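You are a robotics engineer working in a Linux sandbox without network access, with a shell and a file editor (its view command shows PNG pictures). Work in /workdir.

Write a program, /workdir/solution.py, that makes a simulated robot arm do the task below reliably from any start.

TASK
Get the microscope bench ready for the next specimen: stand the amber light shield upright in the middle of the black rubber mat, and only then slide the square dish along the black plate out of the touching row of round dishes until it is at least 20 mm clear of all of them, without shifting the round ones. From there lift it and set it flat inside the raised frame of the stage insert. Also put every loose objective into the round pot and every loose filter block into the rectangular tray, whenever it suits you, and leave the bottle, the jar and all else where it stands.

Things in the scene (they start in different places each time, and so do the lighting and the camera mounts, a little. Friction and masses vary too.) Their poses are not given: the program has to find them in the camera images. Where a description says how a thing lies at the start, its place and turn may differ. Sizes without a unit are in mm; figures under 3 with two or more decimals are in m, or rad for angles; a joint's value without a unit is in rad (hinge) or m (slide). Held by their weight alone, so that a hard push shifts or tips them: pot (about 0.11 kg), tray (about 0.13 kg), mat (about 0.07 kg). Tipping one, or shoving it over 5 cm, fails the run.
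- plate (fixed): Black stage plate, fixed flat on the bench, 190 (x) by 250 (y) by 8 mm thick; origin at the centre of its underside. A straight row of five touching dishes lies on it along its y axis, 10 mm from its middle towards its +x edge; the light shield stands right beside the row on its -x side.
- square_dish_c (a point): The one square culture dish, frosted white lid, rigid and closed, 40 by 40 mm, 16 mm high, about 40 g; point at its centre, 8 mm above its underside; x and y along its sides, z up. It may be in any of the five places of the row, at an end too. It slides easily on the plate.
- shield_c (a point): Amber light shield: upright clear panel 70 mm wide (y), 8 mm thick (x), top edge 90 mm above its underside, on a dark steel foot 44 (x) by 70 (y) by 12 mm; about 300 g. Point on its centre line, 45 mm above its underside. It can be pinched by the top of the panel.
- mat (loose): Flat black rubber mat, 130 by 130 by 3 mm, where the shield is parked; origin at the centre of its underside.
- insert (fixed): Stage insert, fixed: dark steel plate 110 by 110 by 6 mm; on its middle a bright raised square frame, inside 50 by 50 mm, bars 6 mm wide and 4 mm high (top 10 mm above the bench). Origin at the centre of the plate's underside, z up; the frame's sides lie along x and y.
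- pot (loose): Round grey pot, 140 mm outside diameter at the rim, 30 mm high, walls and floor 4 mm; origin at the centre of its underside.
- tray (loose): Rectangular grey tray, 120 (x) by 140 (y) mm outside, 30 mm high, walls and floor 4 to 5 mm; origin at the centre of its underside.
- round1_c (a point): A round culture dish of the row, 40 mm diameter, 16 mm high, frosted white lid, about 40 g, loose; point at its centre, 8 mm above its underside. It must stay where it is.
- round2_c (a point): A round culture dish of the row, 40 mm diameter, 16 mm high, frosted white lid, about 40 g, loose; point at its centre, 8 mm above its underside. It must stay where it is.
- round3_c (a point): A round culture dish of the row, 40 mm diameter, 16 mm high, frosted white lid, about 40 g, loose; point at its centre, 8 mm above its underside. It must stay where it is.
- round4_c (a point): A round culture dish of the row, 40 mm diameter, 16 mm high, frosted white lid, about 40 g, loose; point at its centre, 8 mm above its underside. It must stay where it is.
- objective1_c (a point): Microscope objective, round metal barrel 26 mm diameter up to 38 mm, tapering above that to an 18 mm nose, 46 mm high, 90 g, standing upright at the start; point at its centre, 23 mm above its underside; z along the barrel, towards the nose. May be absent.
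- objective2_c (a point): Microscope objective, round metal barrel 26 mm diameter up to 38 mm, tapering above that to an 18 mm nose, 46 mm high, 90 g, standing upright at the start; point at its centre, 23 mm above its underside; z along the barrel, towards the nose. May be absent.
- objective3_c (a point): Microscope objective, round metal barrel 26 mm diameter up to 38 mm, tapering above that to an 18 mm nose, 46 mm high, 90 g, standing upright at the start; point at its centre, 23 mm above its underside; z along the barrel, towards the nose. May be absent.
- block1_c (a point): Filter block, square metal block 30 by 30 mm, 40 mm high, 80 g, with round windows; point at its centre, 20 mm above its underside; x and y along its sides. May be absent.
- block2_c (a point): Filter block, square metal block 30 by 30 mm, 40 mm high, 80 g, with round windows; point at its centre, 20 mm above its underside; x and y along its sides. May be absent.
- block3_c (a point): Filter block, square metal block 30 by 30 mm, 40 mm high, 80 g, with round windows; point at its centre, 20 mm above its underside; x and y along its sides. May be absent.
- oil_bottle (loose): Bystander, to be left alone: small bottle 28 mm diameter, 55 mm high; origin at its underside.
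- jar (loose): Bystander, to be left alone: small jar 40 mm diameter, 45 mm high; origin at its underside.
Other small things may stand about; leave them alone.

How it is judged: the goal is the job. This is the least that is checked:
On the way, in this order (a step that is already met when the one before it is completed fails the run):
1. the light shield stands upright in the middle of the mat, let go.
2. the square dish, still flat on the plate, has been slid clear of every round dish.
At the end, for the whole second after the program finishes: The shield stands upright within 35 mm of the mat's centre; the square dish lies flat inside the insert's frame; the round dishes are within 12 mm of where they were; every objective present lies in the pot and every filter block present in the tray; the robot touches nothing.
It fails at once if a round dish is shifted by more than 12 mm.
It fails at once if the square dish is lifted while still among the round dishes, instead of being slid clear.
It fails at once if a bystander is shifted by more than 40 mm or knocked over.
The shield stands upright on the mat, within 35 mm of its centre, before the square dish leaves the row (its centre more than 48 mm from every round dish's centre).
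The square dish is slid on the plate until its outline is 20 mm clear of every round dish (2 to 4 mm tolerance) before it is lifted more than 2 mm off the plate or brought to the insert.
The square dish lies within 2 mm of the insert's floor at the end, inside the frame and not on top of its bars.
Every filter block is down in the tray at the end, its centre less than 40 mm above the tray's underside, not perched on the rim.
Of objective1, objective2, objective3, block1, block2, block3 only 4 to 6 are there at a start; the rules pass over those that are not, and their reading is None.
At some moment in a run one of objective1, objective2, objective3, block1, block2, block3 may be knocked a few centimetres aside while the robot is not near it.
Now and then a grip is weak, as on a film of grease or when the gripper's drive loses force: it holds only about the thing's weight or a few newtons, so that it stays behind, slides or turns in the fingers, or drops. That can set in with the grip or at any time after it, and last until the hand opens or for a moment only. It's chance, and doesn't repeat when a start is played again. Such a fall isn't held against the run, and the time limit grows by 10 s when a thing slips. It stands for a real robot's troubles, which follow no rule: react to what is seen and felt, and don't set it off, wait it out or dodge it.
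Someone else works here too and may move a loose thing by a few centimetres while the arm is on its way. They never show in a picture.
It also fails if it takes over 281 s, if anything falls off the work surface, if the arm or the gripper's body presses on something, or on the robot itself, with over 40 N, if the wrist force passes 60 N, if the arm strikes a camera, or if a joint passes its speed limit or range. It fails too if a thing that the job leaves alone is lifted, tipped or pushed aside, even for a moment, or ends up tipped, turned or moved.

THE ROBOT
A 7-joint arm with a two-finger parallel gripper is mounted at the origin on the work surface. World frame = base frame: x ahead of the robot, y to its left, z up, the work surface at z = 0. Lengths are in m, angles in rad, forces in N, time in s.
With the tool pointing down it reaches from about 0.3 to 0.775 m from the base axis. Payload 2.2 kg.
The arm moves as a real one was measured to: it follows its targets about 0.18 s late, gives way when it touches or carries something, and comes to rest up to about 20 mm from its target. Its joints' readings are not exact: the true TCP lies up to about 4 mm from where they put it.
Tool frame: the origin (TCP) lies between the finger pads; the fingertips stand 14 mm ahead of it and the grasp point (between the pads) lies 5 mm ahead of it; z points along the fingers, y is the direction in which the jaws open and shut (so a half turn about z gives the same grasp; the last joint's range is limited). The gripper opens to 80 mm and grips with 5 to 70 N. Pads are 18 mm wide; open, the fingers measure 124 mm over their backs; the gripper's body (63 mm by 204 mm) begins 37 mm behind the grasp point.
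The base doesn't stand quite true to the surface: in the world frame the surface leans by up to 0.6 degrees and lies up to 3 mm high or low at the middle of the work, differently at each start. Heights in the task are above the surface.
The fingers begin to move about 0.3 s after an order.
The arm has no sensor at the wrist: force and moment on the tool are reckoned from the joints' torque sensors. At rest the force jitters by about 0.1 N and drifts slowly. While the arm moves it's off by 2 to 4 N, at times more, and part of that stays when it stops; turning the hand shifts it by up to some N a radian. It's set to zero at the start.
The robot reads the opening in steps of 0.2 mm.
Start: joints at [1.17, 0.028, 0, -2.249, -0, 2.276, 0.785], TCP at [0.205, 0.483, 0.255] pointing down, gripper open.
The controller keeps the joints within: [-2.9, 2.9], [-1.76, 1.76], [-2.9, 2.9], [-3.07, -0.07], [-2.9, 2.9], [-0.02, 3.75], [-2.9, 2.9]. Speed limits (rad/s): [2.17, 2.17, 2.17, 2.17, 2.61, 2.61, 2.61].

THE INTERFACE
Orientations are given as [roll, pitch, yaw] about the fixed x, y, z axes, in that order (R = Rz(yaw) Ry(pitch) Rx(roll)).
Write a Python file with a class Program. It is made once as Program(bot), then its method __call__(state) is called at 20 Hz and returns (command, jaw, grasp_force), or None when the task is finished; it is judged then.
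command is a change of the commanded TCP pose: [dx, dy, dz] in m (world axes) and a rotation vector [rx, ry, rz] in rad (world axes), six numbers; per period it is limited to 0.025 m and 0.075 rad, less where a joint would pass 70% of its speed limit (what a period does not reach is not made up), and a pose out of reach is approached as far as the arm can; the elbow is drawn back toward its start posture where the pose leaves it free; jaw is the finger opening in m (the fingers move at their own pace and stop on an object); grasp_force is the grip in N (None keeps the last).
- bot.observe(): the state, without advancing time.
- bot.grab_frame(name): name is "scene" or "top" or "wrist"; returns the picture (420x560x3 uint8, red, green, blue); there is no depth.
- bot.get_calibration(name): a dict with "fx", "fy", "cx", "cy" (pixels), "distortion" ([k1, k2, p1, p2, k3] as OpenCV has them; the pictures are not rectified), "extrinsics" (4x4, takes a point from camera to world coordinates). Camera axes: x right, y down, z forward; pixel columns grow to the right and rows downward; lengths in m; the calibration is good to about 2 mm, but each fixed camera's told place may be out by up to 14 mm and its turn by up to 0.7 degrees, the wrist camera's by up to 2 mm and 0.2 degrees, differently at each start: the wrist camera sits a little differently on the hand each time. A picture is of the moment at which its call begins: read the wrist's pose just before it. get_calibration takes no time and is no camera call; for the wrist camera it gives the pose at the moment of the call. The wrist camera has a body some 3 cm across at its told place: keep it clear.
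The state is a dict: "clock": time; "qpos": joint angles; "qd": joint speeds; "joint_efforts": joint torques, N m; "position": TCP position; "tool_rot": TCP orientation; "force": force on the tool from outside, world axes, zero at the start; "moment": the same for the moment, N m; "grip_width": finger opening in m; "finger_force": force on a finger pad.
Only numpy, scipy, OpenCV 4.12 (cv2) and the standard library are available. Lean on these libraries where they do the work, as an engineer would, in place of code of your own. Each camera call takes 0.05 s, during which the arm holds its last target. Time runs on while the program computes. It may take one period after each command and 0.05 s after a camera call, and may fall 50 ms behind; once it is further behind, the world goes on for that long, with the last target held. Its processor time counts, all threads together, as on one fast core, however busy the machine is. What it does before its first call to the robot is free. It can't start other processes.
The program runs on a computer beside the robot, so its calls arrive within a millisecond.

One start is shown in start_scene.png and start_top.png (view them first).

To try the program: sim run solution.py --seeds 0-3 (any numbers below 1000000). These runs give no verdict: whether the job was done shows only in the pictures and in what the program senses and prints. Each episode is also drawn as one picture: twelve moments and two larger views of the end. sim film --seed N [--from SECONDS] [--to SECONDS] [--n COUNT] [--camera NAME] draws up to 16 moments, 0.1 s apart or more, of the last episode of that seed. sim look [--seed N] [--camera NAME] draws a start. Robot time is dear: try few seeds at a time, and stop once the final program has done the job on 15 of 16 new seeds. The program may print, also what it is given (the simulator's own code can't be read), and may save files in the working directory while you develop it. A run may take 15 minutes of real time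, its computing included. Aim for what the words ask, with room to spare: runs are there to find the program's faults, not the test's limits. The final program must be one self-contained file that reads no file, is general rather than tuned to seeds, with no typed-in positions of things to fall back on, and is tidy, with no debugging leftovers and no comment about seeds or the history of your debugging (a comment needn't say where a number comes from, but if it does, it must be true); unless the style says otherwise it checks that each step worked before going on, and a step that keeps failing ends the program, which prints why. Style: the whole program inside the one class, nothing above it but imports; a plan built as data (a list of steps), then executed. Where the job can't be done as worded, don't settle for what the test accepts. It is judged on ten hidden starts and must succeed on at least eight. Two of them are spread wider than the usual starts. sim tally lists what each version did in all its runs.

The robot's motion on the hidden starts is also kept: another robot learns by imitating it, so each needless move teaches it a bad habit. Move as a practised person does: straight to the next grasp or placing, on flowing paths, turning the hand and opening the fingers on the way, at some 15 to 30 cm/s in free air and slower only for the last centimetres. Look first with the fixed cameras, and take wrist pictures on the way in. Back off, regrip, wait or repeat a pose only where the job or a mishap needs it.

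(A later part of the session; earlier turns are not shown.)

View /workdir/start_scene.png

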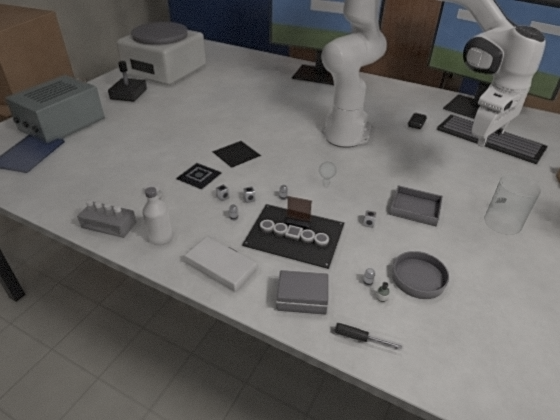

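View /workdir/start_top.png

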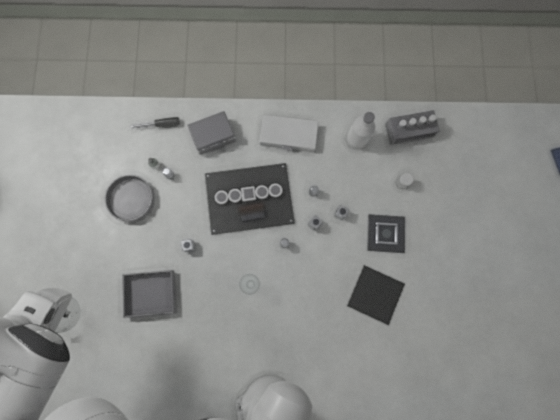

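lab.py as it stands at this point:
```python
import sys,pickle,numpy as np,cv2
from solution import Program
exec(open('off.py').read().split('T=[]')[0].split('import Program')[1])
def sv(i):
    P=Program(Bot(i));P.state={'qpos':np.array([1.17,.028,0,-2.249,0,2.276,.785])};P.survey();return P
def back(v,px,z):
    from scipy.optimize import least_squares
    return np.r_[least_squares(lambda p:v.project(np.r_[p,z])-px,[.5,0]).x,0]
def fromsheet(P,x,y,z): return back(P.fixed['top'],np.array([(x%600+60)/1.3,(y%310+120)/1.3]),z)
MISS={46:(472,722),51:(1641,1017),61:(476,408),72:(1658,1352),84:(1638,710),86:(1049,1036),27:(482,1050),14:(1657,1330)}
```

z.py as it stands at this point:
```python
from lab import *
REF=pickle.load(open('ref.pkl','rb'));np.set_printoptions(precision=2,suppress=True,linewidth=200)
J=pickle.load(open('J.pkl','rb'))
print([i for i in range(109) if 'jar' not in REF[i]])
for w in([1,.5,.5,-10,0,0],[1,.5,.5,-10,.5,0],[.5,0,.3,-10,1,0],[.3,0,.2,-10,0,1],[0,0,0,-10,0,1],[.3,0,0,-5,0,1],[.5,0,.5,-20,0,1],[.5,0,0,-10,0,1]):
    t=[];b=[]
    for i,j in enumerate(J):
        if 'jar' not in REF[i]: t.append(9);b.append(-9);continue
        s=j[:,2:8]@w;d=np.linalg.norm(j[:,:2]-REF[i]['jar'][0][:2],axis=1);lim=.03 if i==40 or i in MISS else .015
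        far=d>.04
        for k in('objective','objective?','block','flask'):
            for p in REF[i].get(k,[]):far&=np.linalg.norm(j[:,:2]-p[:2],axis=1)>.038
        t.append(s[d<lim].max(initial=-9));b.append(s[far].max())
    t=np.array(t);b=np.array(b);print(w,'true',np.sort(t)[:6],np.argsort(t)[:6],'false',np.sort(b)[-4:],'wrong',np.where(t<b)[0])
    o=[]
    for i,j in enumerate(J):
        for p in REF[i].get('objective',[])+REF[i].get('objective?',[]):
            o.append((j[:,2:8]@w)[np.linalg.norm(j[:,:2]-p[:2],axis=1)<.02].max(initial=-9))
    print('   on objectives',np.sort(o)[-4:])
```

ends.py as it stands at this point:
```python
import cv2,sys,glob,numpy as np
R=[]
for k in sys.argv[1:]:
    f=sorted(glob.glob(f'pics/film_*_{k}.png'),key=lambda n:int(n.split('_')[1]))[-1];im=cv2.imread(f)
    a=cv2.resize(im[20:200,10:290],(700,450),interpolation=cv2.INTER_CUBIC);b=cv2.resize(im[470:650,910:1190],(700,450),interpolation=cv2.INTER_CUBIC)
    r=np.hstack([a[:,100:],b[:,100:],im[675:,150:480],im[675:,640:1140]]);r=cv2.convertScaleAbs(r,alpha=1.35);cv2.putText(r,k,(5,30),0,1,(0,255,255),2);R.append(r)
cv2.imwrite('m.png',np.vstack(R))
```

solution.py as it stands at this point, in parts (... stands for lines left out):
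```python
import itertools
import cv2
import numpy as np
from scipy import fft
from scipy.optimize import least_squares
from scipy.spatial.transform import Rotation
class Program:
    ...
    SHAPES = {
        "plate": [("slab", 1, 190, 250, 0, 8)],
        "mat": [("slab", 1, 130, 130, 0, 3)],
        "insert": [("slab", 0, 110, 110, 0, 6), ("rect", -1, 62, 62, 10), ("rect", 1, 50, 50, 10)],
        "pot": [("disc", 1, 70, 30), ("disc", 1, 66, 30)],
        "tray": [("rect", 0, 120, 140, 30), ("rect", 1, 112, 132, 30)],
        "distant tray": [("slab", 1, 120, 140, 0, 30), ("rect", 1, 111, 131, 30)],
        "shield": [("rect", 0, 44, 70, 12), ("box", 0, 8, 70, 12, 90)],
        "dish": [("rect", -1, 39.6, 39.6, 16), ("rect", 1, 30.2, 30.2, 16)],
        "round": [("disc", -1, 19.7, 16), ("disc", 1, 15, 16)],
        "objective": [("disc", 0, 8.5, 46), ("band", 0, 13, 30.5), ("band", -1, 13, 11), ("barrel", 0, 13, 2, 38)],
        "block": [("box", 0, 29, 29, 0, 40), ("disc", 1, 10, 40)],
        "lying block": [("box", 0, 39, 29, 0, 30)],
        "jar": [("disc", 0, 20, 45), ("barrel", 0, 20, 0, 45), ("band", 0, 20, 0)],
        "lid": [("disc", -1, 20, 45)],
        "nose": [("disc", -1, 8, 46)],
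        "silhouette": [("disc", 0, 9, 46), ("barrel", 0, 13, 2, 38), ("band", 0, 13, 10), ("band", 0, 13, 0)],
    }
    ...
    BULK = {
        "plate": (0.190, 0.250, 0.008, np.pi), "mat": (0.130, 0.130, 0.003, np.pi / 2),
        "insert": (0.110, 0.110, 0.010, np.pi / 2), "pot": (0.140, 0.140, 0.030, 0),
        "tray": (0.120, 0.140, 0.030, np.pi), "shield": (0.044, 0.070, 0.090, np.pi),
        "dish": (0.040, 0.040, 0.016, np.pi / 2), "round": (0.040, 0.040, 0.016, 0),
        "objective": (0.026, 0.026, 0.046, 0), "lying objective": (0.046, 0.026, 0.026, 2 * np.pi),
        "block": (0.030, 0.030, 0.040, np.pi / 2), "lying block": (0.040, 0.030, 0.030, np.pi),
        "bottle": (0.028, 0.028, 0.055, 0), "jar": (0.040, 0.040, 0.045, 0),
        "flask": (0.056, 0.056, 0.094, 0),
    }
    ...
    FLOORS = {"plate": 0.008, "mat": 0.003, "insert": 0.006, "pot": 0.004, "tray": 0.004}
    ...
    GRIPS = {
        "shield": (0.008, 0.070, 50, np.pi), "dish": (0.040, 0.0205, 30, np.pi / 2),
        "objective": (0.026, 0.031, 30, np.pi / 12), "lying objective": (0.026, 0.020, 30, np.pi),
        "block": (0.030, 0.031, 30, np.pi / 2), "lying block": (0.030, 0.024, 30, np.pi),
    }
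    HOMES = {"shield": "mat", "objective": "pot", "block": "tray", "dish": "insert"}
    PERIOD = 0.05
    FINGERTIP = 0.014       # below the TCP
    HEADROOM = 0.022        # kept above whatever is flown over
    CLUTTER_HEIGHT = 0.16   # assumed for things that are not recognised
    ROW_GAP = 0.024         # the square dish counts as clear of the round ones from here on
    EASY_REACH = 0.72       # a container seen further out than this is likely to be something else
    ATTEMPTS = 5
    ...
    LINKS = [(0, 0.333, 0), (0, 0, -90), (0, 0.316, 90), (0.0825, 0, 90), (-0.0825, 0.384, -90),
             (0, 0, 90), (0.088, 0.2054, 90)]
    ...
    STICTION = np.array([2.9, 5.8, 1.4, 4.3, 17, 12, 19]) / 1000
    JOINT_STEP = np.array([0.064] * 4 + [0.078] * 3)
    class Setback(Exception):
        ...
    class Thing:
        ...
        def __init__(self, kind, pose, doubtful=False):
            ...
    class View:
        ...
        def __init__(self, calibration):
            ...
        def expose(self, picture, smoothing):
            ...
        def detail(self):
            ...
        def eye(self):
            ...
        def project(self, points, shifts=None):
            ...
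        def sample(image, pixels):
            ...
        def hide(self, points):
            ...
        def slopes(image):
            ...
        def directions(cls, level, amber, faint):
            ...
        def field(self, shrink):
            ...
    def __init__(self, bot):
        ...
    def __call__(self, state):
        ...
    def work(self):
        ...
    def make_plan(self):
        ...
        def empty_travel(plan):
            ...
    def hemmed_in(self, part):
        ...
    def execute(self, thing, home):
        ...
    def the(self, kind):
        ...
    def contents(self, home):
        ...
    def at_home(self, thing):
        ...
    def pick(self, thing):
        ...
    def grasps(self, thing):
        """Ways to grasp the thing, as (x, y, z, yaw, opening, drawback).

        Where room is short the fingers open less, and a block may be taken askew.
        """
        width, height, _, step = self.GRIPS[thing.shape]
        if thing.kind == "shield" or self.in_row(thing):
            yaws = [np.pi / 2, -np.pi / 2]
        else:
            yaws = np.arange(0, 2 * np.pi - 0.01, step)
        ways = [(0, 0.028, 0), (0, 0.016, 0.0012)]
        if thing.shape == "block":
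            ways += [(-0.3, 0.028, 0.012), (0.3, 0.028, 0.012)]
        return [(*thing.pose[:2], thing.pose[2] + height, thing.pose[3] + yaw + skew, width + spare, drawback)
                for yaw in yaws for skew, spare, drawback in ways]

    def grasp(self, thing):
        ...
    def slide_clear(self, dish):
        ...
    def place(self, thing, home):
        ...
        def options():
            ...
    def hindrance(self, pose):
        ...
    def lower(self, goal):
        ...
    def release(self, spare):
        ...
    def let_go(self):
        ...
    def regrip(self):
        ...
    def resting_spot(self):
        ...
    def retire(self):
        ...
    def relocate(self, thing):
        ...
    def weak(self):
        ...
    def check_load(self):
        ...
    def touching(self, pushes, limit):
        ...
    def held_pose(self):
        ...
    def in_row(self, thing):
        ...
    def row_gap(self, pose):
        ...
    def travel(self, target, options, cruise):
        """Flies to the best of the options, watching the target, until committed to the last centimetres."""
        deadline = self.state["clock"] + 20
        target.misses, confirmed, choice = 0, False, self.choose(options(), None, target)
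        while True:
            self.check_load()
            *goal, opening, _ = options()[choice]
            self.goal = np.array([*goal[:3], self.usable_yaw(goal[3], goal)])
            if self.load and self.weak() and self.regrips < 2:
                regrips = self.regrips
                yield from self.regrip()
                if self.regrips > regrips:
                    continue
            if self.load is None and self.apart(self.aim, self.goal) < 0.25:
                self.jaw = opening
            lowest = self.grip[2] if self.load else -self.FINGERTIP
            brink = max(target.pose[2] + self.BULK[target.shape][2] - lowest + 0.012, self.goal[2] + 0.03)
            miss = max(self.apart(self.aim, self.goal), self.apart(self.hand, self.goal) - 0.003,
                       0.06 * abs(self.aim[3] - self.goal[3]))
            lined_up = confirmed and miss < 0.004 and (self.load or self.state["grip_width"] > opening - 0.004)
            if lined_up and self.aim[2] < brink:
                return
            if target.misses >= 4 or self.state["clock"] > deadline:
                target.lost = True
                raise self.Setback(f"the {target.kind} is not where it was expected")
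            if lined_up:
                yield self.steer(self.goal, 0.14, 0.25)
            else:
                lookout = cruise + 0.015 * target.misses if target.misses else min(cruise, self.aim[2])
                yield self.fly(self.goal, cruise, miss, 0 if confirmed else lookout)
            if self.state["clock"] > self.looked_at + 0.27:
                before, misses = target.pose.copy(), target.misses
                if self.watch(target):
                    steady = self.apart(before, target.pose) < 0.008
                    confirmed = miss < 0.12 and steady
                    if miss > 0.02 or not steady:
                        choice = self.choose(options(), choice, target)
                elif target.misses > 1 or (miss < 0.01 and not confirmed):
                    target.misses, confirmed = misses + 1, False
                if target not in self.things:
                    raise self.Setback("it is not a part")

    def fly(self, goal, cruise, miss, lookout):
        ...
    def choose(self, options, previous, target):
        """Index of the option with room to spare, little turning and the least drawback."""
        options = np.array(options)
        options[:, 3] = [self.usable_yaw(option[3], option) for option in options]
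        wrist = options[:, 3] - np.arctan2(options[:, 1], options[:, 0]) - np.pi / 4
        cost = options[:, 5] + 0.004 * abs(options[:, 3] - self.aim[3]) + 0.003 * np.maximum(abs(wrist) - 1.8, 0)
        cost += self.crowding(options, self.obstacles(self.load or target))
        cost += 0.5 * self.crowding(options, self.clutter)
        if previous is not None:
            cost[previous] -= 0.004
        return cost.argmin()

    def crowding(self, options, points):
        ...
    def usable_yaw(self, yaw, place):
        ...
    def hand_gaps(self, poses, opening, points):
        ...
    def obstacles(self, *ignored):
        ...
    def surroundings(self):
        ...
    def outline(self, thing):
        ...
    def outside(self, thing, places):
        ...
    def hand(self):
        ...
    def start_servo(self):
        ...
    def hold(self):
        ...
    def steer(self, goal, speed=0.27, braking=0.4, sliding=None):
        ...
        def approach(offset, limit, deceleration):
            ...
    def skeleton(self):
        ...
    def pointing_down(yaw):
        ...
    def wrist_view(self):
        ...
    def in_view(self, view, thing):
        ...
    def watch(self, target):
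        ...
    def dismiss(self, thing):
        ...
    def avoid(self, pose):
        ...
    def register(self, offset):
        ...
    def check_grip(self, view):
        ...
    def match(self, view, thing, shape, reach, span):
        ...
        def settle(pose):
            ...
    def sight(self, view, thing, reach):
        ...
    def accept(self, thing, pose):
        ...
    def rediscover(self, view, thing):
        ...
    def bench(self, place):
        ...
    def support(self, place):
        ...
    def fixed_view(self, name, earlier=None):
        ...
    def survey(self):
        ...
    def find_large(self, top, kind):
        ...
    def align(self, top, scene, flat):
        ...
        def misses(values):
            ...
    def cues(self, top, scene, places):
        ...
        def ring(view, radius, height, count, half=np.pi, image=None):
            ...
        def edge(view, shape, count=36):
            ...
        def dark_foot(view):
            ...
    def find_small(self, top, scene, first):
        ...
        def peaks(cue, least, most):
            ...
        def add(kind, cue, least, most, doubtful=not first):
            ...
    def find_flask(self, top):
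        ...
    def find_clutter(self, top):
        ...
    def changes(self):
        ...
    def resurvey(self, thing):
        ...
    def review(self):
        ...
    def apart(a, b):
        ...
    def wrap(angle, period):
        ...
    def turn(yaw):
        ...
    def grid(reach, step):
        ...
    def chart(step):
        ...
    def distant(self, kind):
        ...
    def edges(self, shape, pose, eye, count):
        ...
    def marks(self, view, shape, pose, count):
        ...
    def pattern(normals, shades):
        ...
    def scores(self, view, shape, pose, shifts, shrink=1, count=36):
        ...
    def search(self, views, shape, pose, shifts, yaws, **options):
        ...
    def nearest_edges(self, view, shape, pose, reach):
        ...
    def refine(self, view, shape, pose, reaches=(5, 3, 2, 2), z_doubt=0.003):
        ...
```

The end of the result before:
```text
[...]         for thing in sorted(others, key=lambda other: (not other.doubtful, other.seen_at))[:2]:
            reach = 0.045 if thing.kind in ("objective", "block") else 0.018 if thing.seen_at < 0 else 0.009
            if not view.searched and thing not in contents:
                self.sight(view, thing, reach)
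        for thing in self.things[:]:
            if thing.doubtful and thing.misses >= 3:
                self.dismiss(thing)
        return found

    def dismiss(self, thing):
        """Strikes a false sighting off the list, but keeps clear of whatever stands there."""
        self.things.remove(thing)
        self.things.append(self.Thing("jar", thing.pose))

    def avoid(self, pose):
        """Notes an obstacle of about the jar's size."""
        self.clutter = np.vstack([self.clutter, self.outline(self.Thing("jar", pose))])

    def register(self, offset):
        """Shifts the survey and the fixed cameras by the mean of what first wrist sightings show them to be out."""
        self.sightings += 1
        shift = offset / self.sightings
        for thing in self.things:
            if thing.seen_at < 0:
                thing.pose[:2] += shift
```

```bash
cd /workdir && python3 - <<'E'
s=open('/workdir/solution.py').read()
def rep(a,b,n=1):
    global s
    assert s.count(a)==n,(s.count(a),a)
    s=s.replace(a,b)
rep('''        if thing.kind == "shield" or self.in_row(thing):
            yaws = [np.pi / 2, -np.pi / 2]
        else:
            yaws = np.arange(0, 2 * np.pi - 0.01, step)
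''','''        yaws = thing.pose[3] + np.pi / 2 + np.arange(0, 2 * np.pi - 0.01, step)
        along_row = self.in_row(thing) * (abs(np.cos(yaws - self.the("plate").pose[3])) > 0.71)
''')
rep('''        return [(*thing.pose[:2], thing.pose[2] + height, thing.pose[3] + yaw + skew, width + spare, drawback)
                for yaw in yaws for skew, spare, drawback in ways]''','''        return [(*thing.pose[:2], thing.pose[2] + height, yaw + skew, width + spare, drawback + barred)
                for yaw, barred in zip(yaws, along_row) for skew, spare, drawback in ways]''')
rep('''        wrist = options[:, 3] - np.arctan2(options[:, 1], options[:, 0]) - np.pi / 4
        cost = options[:, 5] + 0.004 * abs(options[:, 3] - self.aim[3]) + 0.003 * np.maximum(abs(wrist) - 1.8, 0)
''','''        wrist = abs(options[:, 3] - np.arctan2(options[:, 1], options[:, 0]) - np.pi / 4)
        cost = options[:, 5] + 0.004 * abs(options[:, 3] - self.aim[3])
        cost += 0.003 * np.maximum(wrist - 1.8, 0) + 0.2 * np.maximum(wrist - 2.5, 0)
''')
rep('''                    steady = self.apart(before, target.pose) < 0.008
                    confirmed = miss < 0.12 and steady
                    if miss > 0.02 or not steady:
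                        choice = self.choose(options(), choice, target)
''','''                    confirmed = miss < 0.12 and self.apart(before, target.pose) < 0.008
                    choice = self.choose(options(), choice, target)
''')
open('/workdir/solution.py','w').write(s)
E
cat > z.py <<'E'
from lab import *
for i in (0,5,46,81):
    P=sv(i);P.aim=np.array([.205,.483,.255,.385]);print([t.kind[:3] for t,h in P.make_plan()])
    for k in('dish','shield'):
        t=P.the(k);o=P.grasps(t);print(k,len(o),np.degrees(P.wrap(o[P.choose(o,None,t)][3]-t.pose[3],2*np.pi)))
E
OMP_NUM_THREADS=1 python3 z.py && sim run solution.py --seeds 300-303 | grep -v drawn; sim tally | tail -1; python3 ends.py 300 301 302 303
```

View /workdir/m.png

```text
['shi', 'obj', 'obj', 'obj', 'blo', 'blo', 'blo', 'dis']
dish 8 90.0
shield 4 90.0
['blo', 'shi', 'obj', 'obj', 'blo', 'blo', 'dis']
dish 8 90.0
shield 4 90.0
['shi', 'obj', 'obj', 'blo', 'obj', 'dis']
dish 8 90.0
shield 4 90.0
['shi', 'obj', 'obj', 'obj', 'blo', 'blo', 'blo', 'dis']
dish 8 90.0
shield 4 90.0
seed 300: ran (69.97 s, 1.52 s of it while the program computed)
  peaks (forces smoothed over 0.04 s; joint_speed as a share of its limit): {'wrist_N': 6.73, 'joint_speed': 0.64}; upsets: ['mat was moved 15 mm at 7.9 s']
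  printed:
    Weak grip on the block at 14.5 s: gripping it anew
    In place: dish, shield, block, block, block, objective, objective, objective
seed 301: ran (55.08 s, 2.38 s of it while the program computed)
  peaks (forces smoothed over 0.04 s; joint_speed as a share of its limit): {'wrist_N': 8.98, 'joint_speed': 0.59}; upsets: ['mat was moved 23 mm at 6.4 s']
  printed:
    Setback at 9.4 s, shield to mat: it is not in place after letting go
    In place: dish, shield, block, block, block, objective
seed 302: ran (68.59 s, 1.19 s of it while the program computed)
  peaks (forces smoothed over 0.04 s; joint_speed as a share of its limit): {'wrist_N': 6.73, 'joint_speed': 0.64}; upsets: ['mat was moved 35 mm at 2.2 s']
  printed:
    In place: dish, shield, block, block, block, objective, objective, objective
seed 303: ran (66.16 s, 1.36 s of it while the program computed)
  peaks (forces smoothed over 0.04 s; joint_speed as a share of its limit): {'wrist_N': 7.37, 'joint_speed': 0.61}; upsets: ['block2 knocked at 55.2 s']
  printed:
    In place: dish, shield, block, block, block, objective, objective, objective
4 run
version 13, solution.py as it stands: 4 runs, on seeds 300-303; peak wrist force 9 N, highest fall 0 mm, largest shift of a thing to be left alone 1 mm
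```

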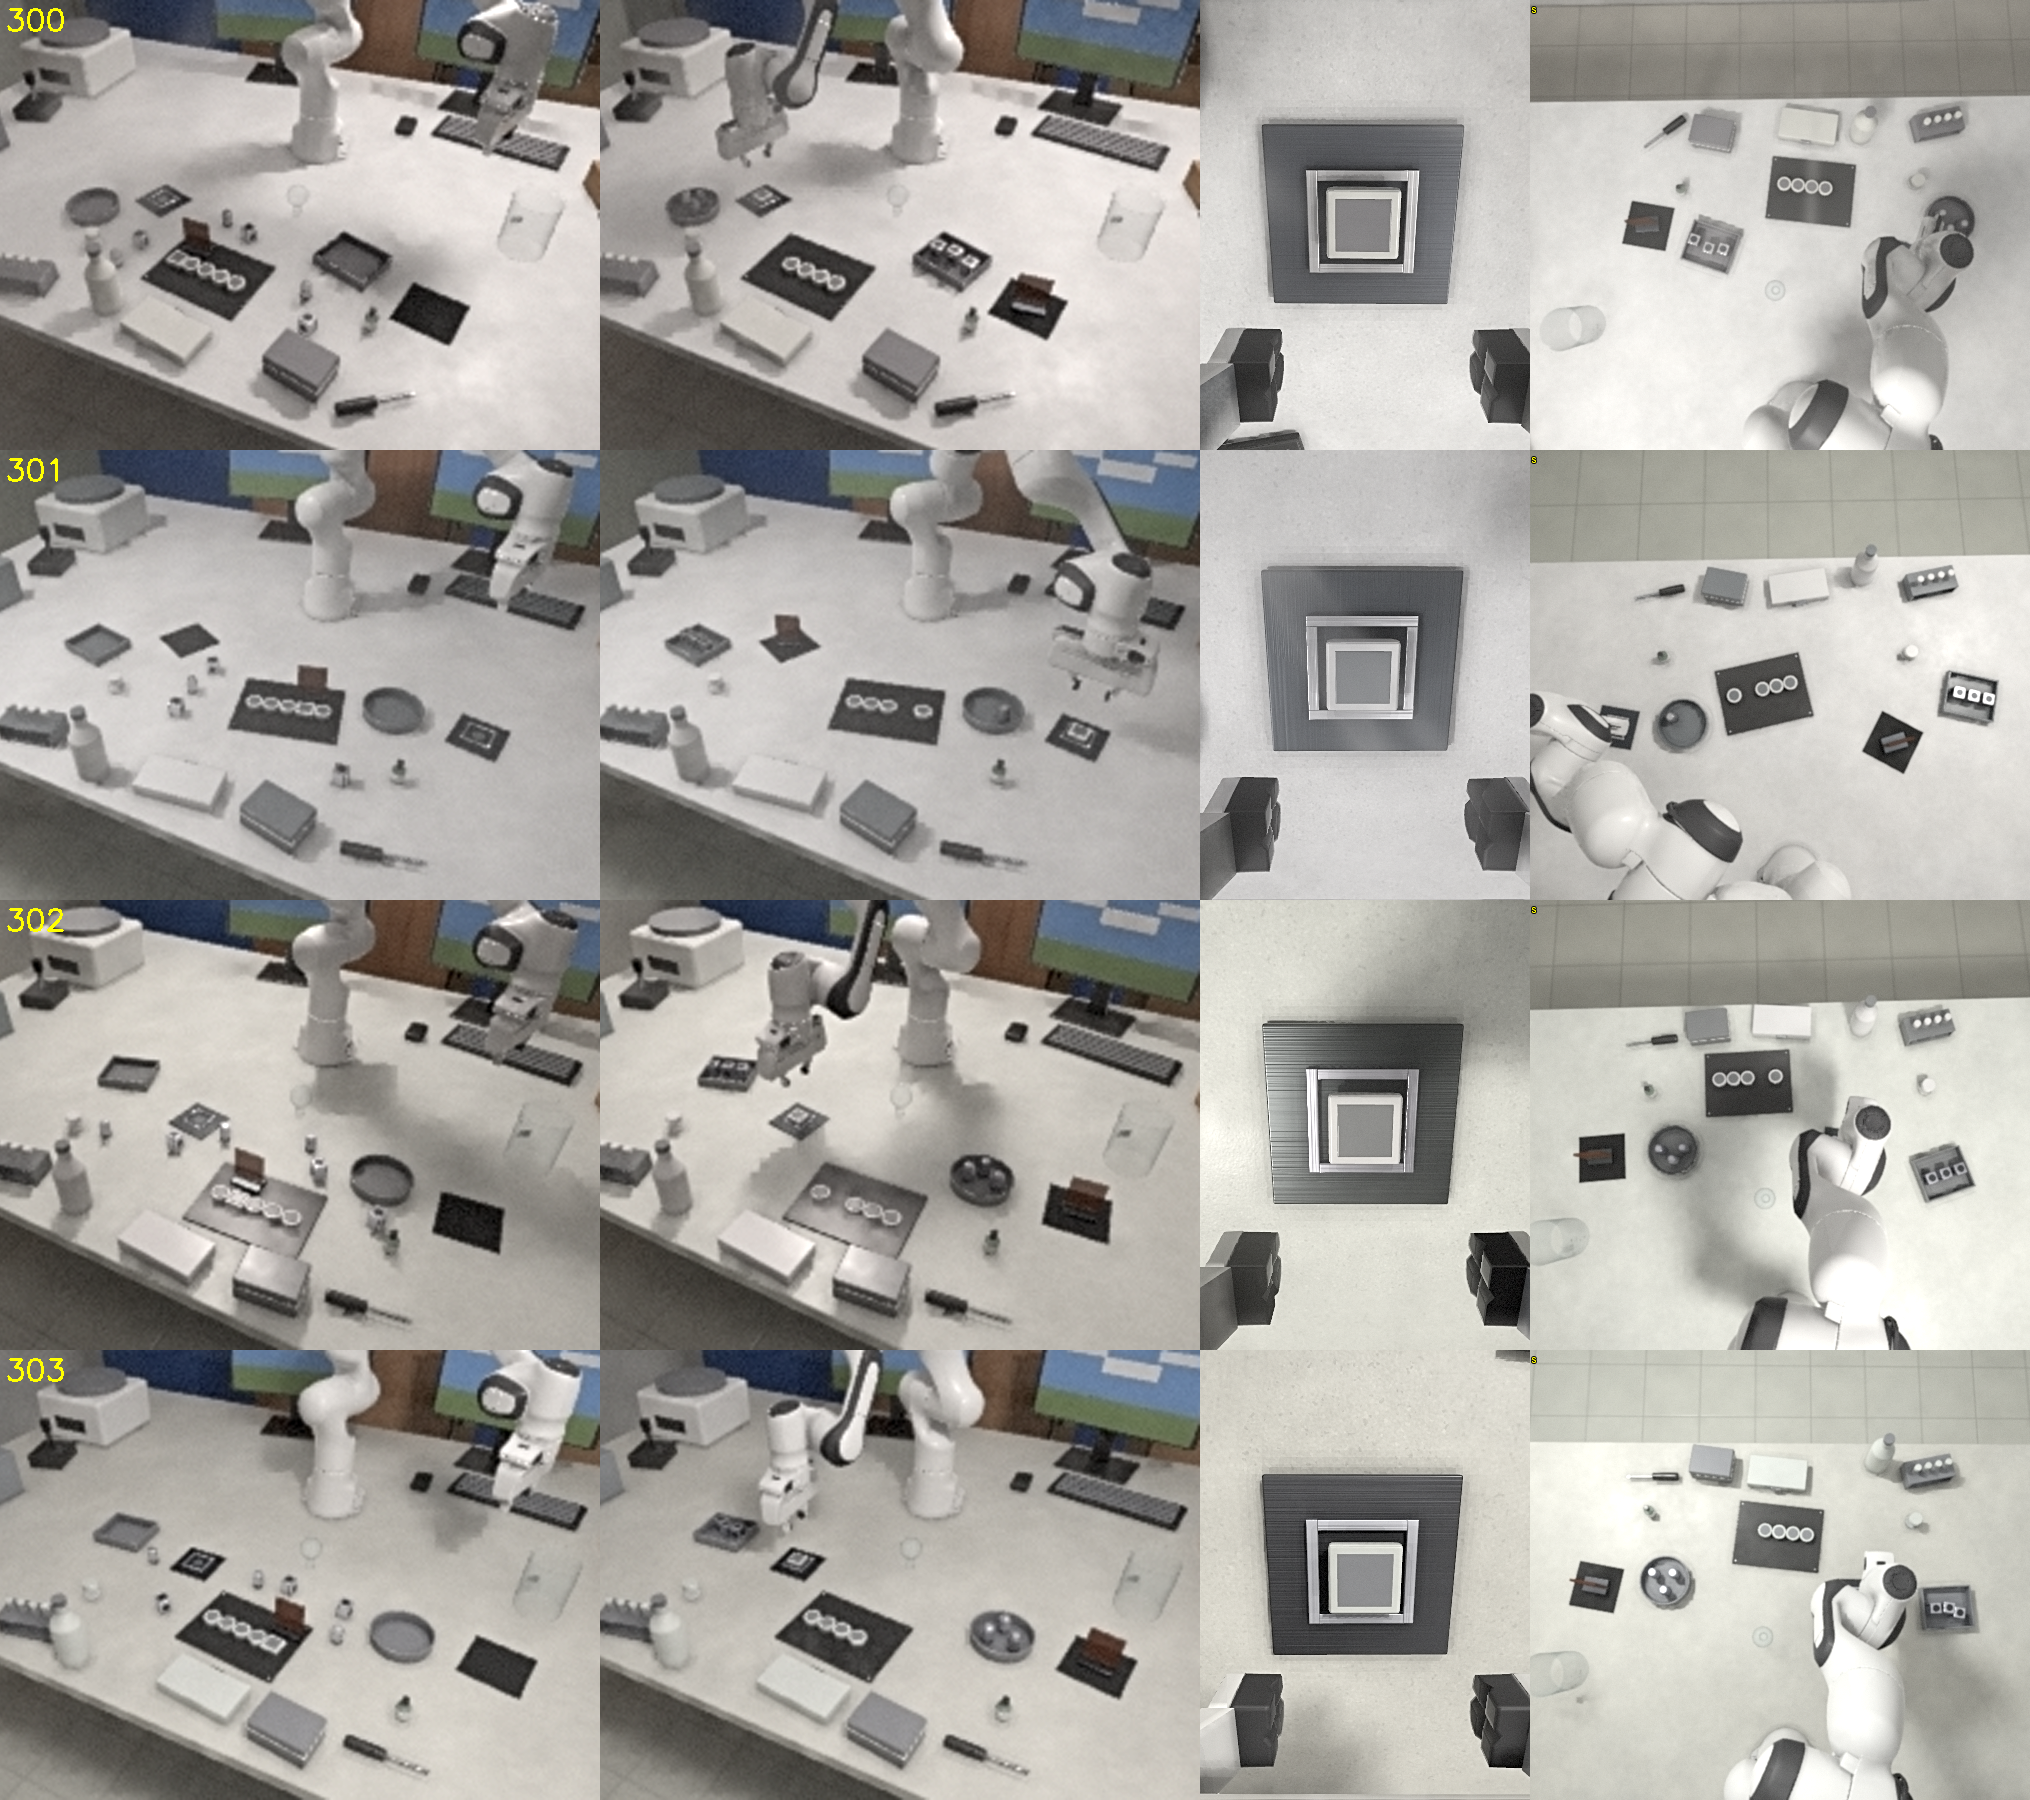

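```bash
cd /workdir && sim run solution.py --seeds 304-307 | grep -v drawn; sim tally | tail -1; python3 ends.py 304 305 306 307
```

```text
seed 304: ran (69.34 s, 1.29 s of it while the program computed)
  peaks (forces smoothed over 0.04 s; joint_speed as a share of its limit): {'wrist_N': 8.81, 'joint_speed': 0.58}
  printed:
    In place: dish, shield, block, block, block, objective, objective, objective
seed 305: ran (69.13 s, 1.18 s of it while the program computed)
  peaks (forces smoothed over 0.04 s; joint_speed as a share of its limit): {'wrist_N': 8.17, 'joint_speed': 0.52}; upsets: ['mat was moved 32 mm at 2.0 s', 'objective2 knocked at 21.0 s']
  printed:
    Weak grip on the objective at 49.8 s: gripping it anew
    In place: dish, shield, block, block, block, objective, objective, objective
seed 306: ran (64.33 s, 1.27 s of it while the program computed)
  peaks (forces smoothed over 0.04 s; joint_speed as a share of its limit): {'wrist_N': 7.53, 'joint_speed': 0.54}; upsets: ['mat was moved 31 mm at 1.7 s']
  printed:
    In place: dish, shield, block, block, block, objective, objective, objective
seed 307: ran (55.88 s, 1.07 s of it while the program computed)
  peaks (forces smoothed over 0.04 s; joint_speed as a share of its limit): {'wrist_N': 6.87, 'joint_speed': 0.59}
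  printed:
    In place: dish, shield, block, block, block, objective
4 run
version 13, solution.py as it stands: 8 runs, on seeds 300-307; peak wrist force 9 N, highest fall 17 mm, largest shift of a thing to be left alone 1 mm
```

View /workdir/m.png

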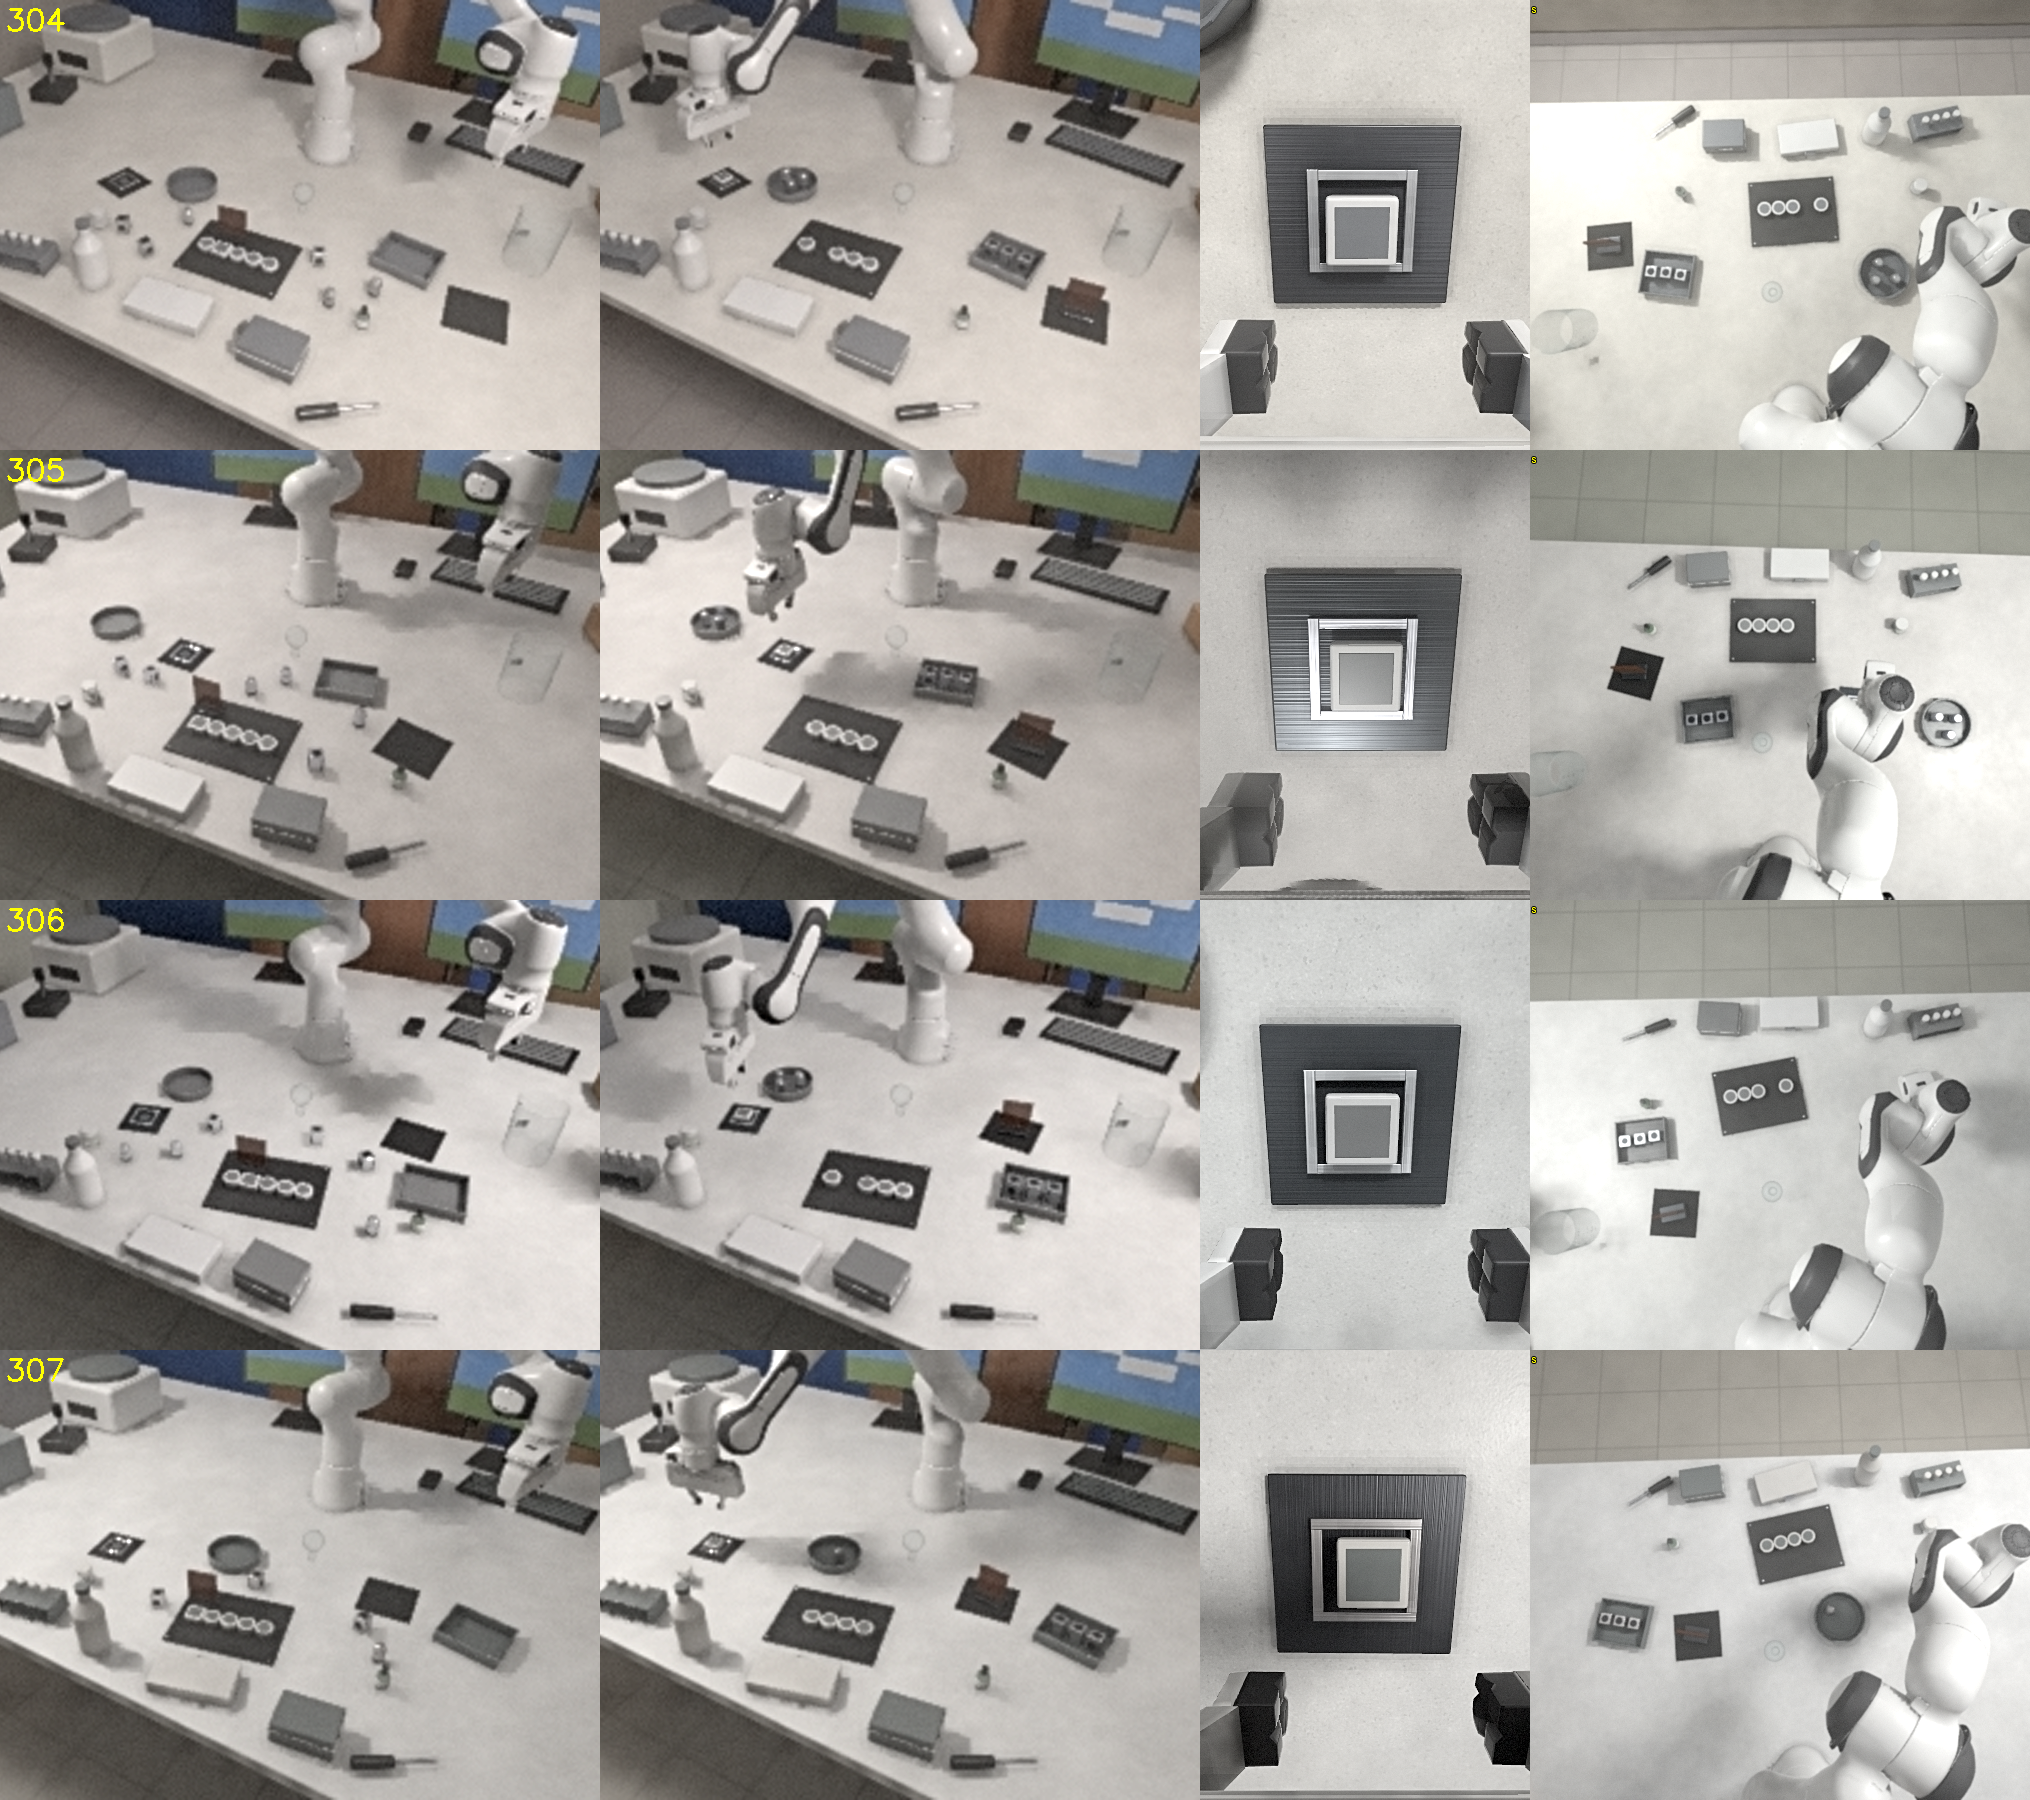

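```bash
cd /workdir && sim run solution.py --seeds 308-311 | grep -v drawn; sim tally | tail -1; python3 ends.py 308 309 310 311
```

```text
seed 308: ran (72.67 s, 1.22 s of it while the program computed)
  peaks (forces smoothed over 0.04 s; joint_speed as a share of its limit): {'wrist_N': 6.64, 'joint_speed': 0.59}; upsets: ['mat was moved 21 mm at 6.9 s', 'objective3 knocked at 49.3 s']
  printed:
    Weak grip on the objective at 30.1 s: gripping it anew
    Weak grip on the block at 44.5 s: gripping it anew
    In place: dish, shield, block, block, block, objective, objective, objective
seed 309: ran (59.26 s, 1.01 s of it while the program computed)
  peaks (forces smoothed over 0.04 s; joint_speed as a share of its limit): {'wrist_N': 6.76, 'joint_speed': 0.6}; upsets: ['objective1 knocked at 38.6 s']
  printed:
    In place: dish, shield, block, block, objective, objective, objective
seed 310: ran (68.73 s, 1.02 s of it while the program computed)
  peaks (forces smoothed over 0.04 s; joint_speed as a share of its limit): {'wrist_N': 6.03, 'joint_speed': 0.62}
  printed:
    Weak grip on the block at 41.1 s: gripping it anew
    Setback at 41.5 s, block to tray: it slipped from the fingers
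    In place: dish, shield, block, block, block, objective, objective, objective
seed 311: ran (49.05 s, 1.15 s of it while the program computed)
  peaks (forces smoothed over 0.04 s; joint_speed as a share of its limit): {'wrist_N': 6.58, 'joint_speed': 0.53}; upsets: ['objective2 knocked at 38.5 s']
  printed:
    In place: dish, shield, block, objective, objective, objective
4 run
version 13, solution.py as it stands: 12 runs, on seeds 300-311; peak wrist force 9 N, highest fall 17 mm, largest shift of a thing to be left alone 1 mm
```

View /workdir/m.png

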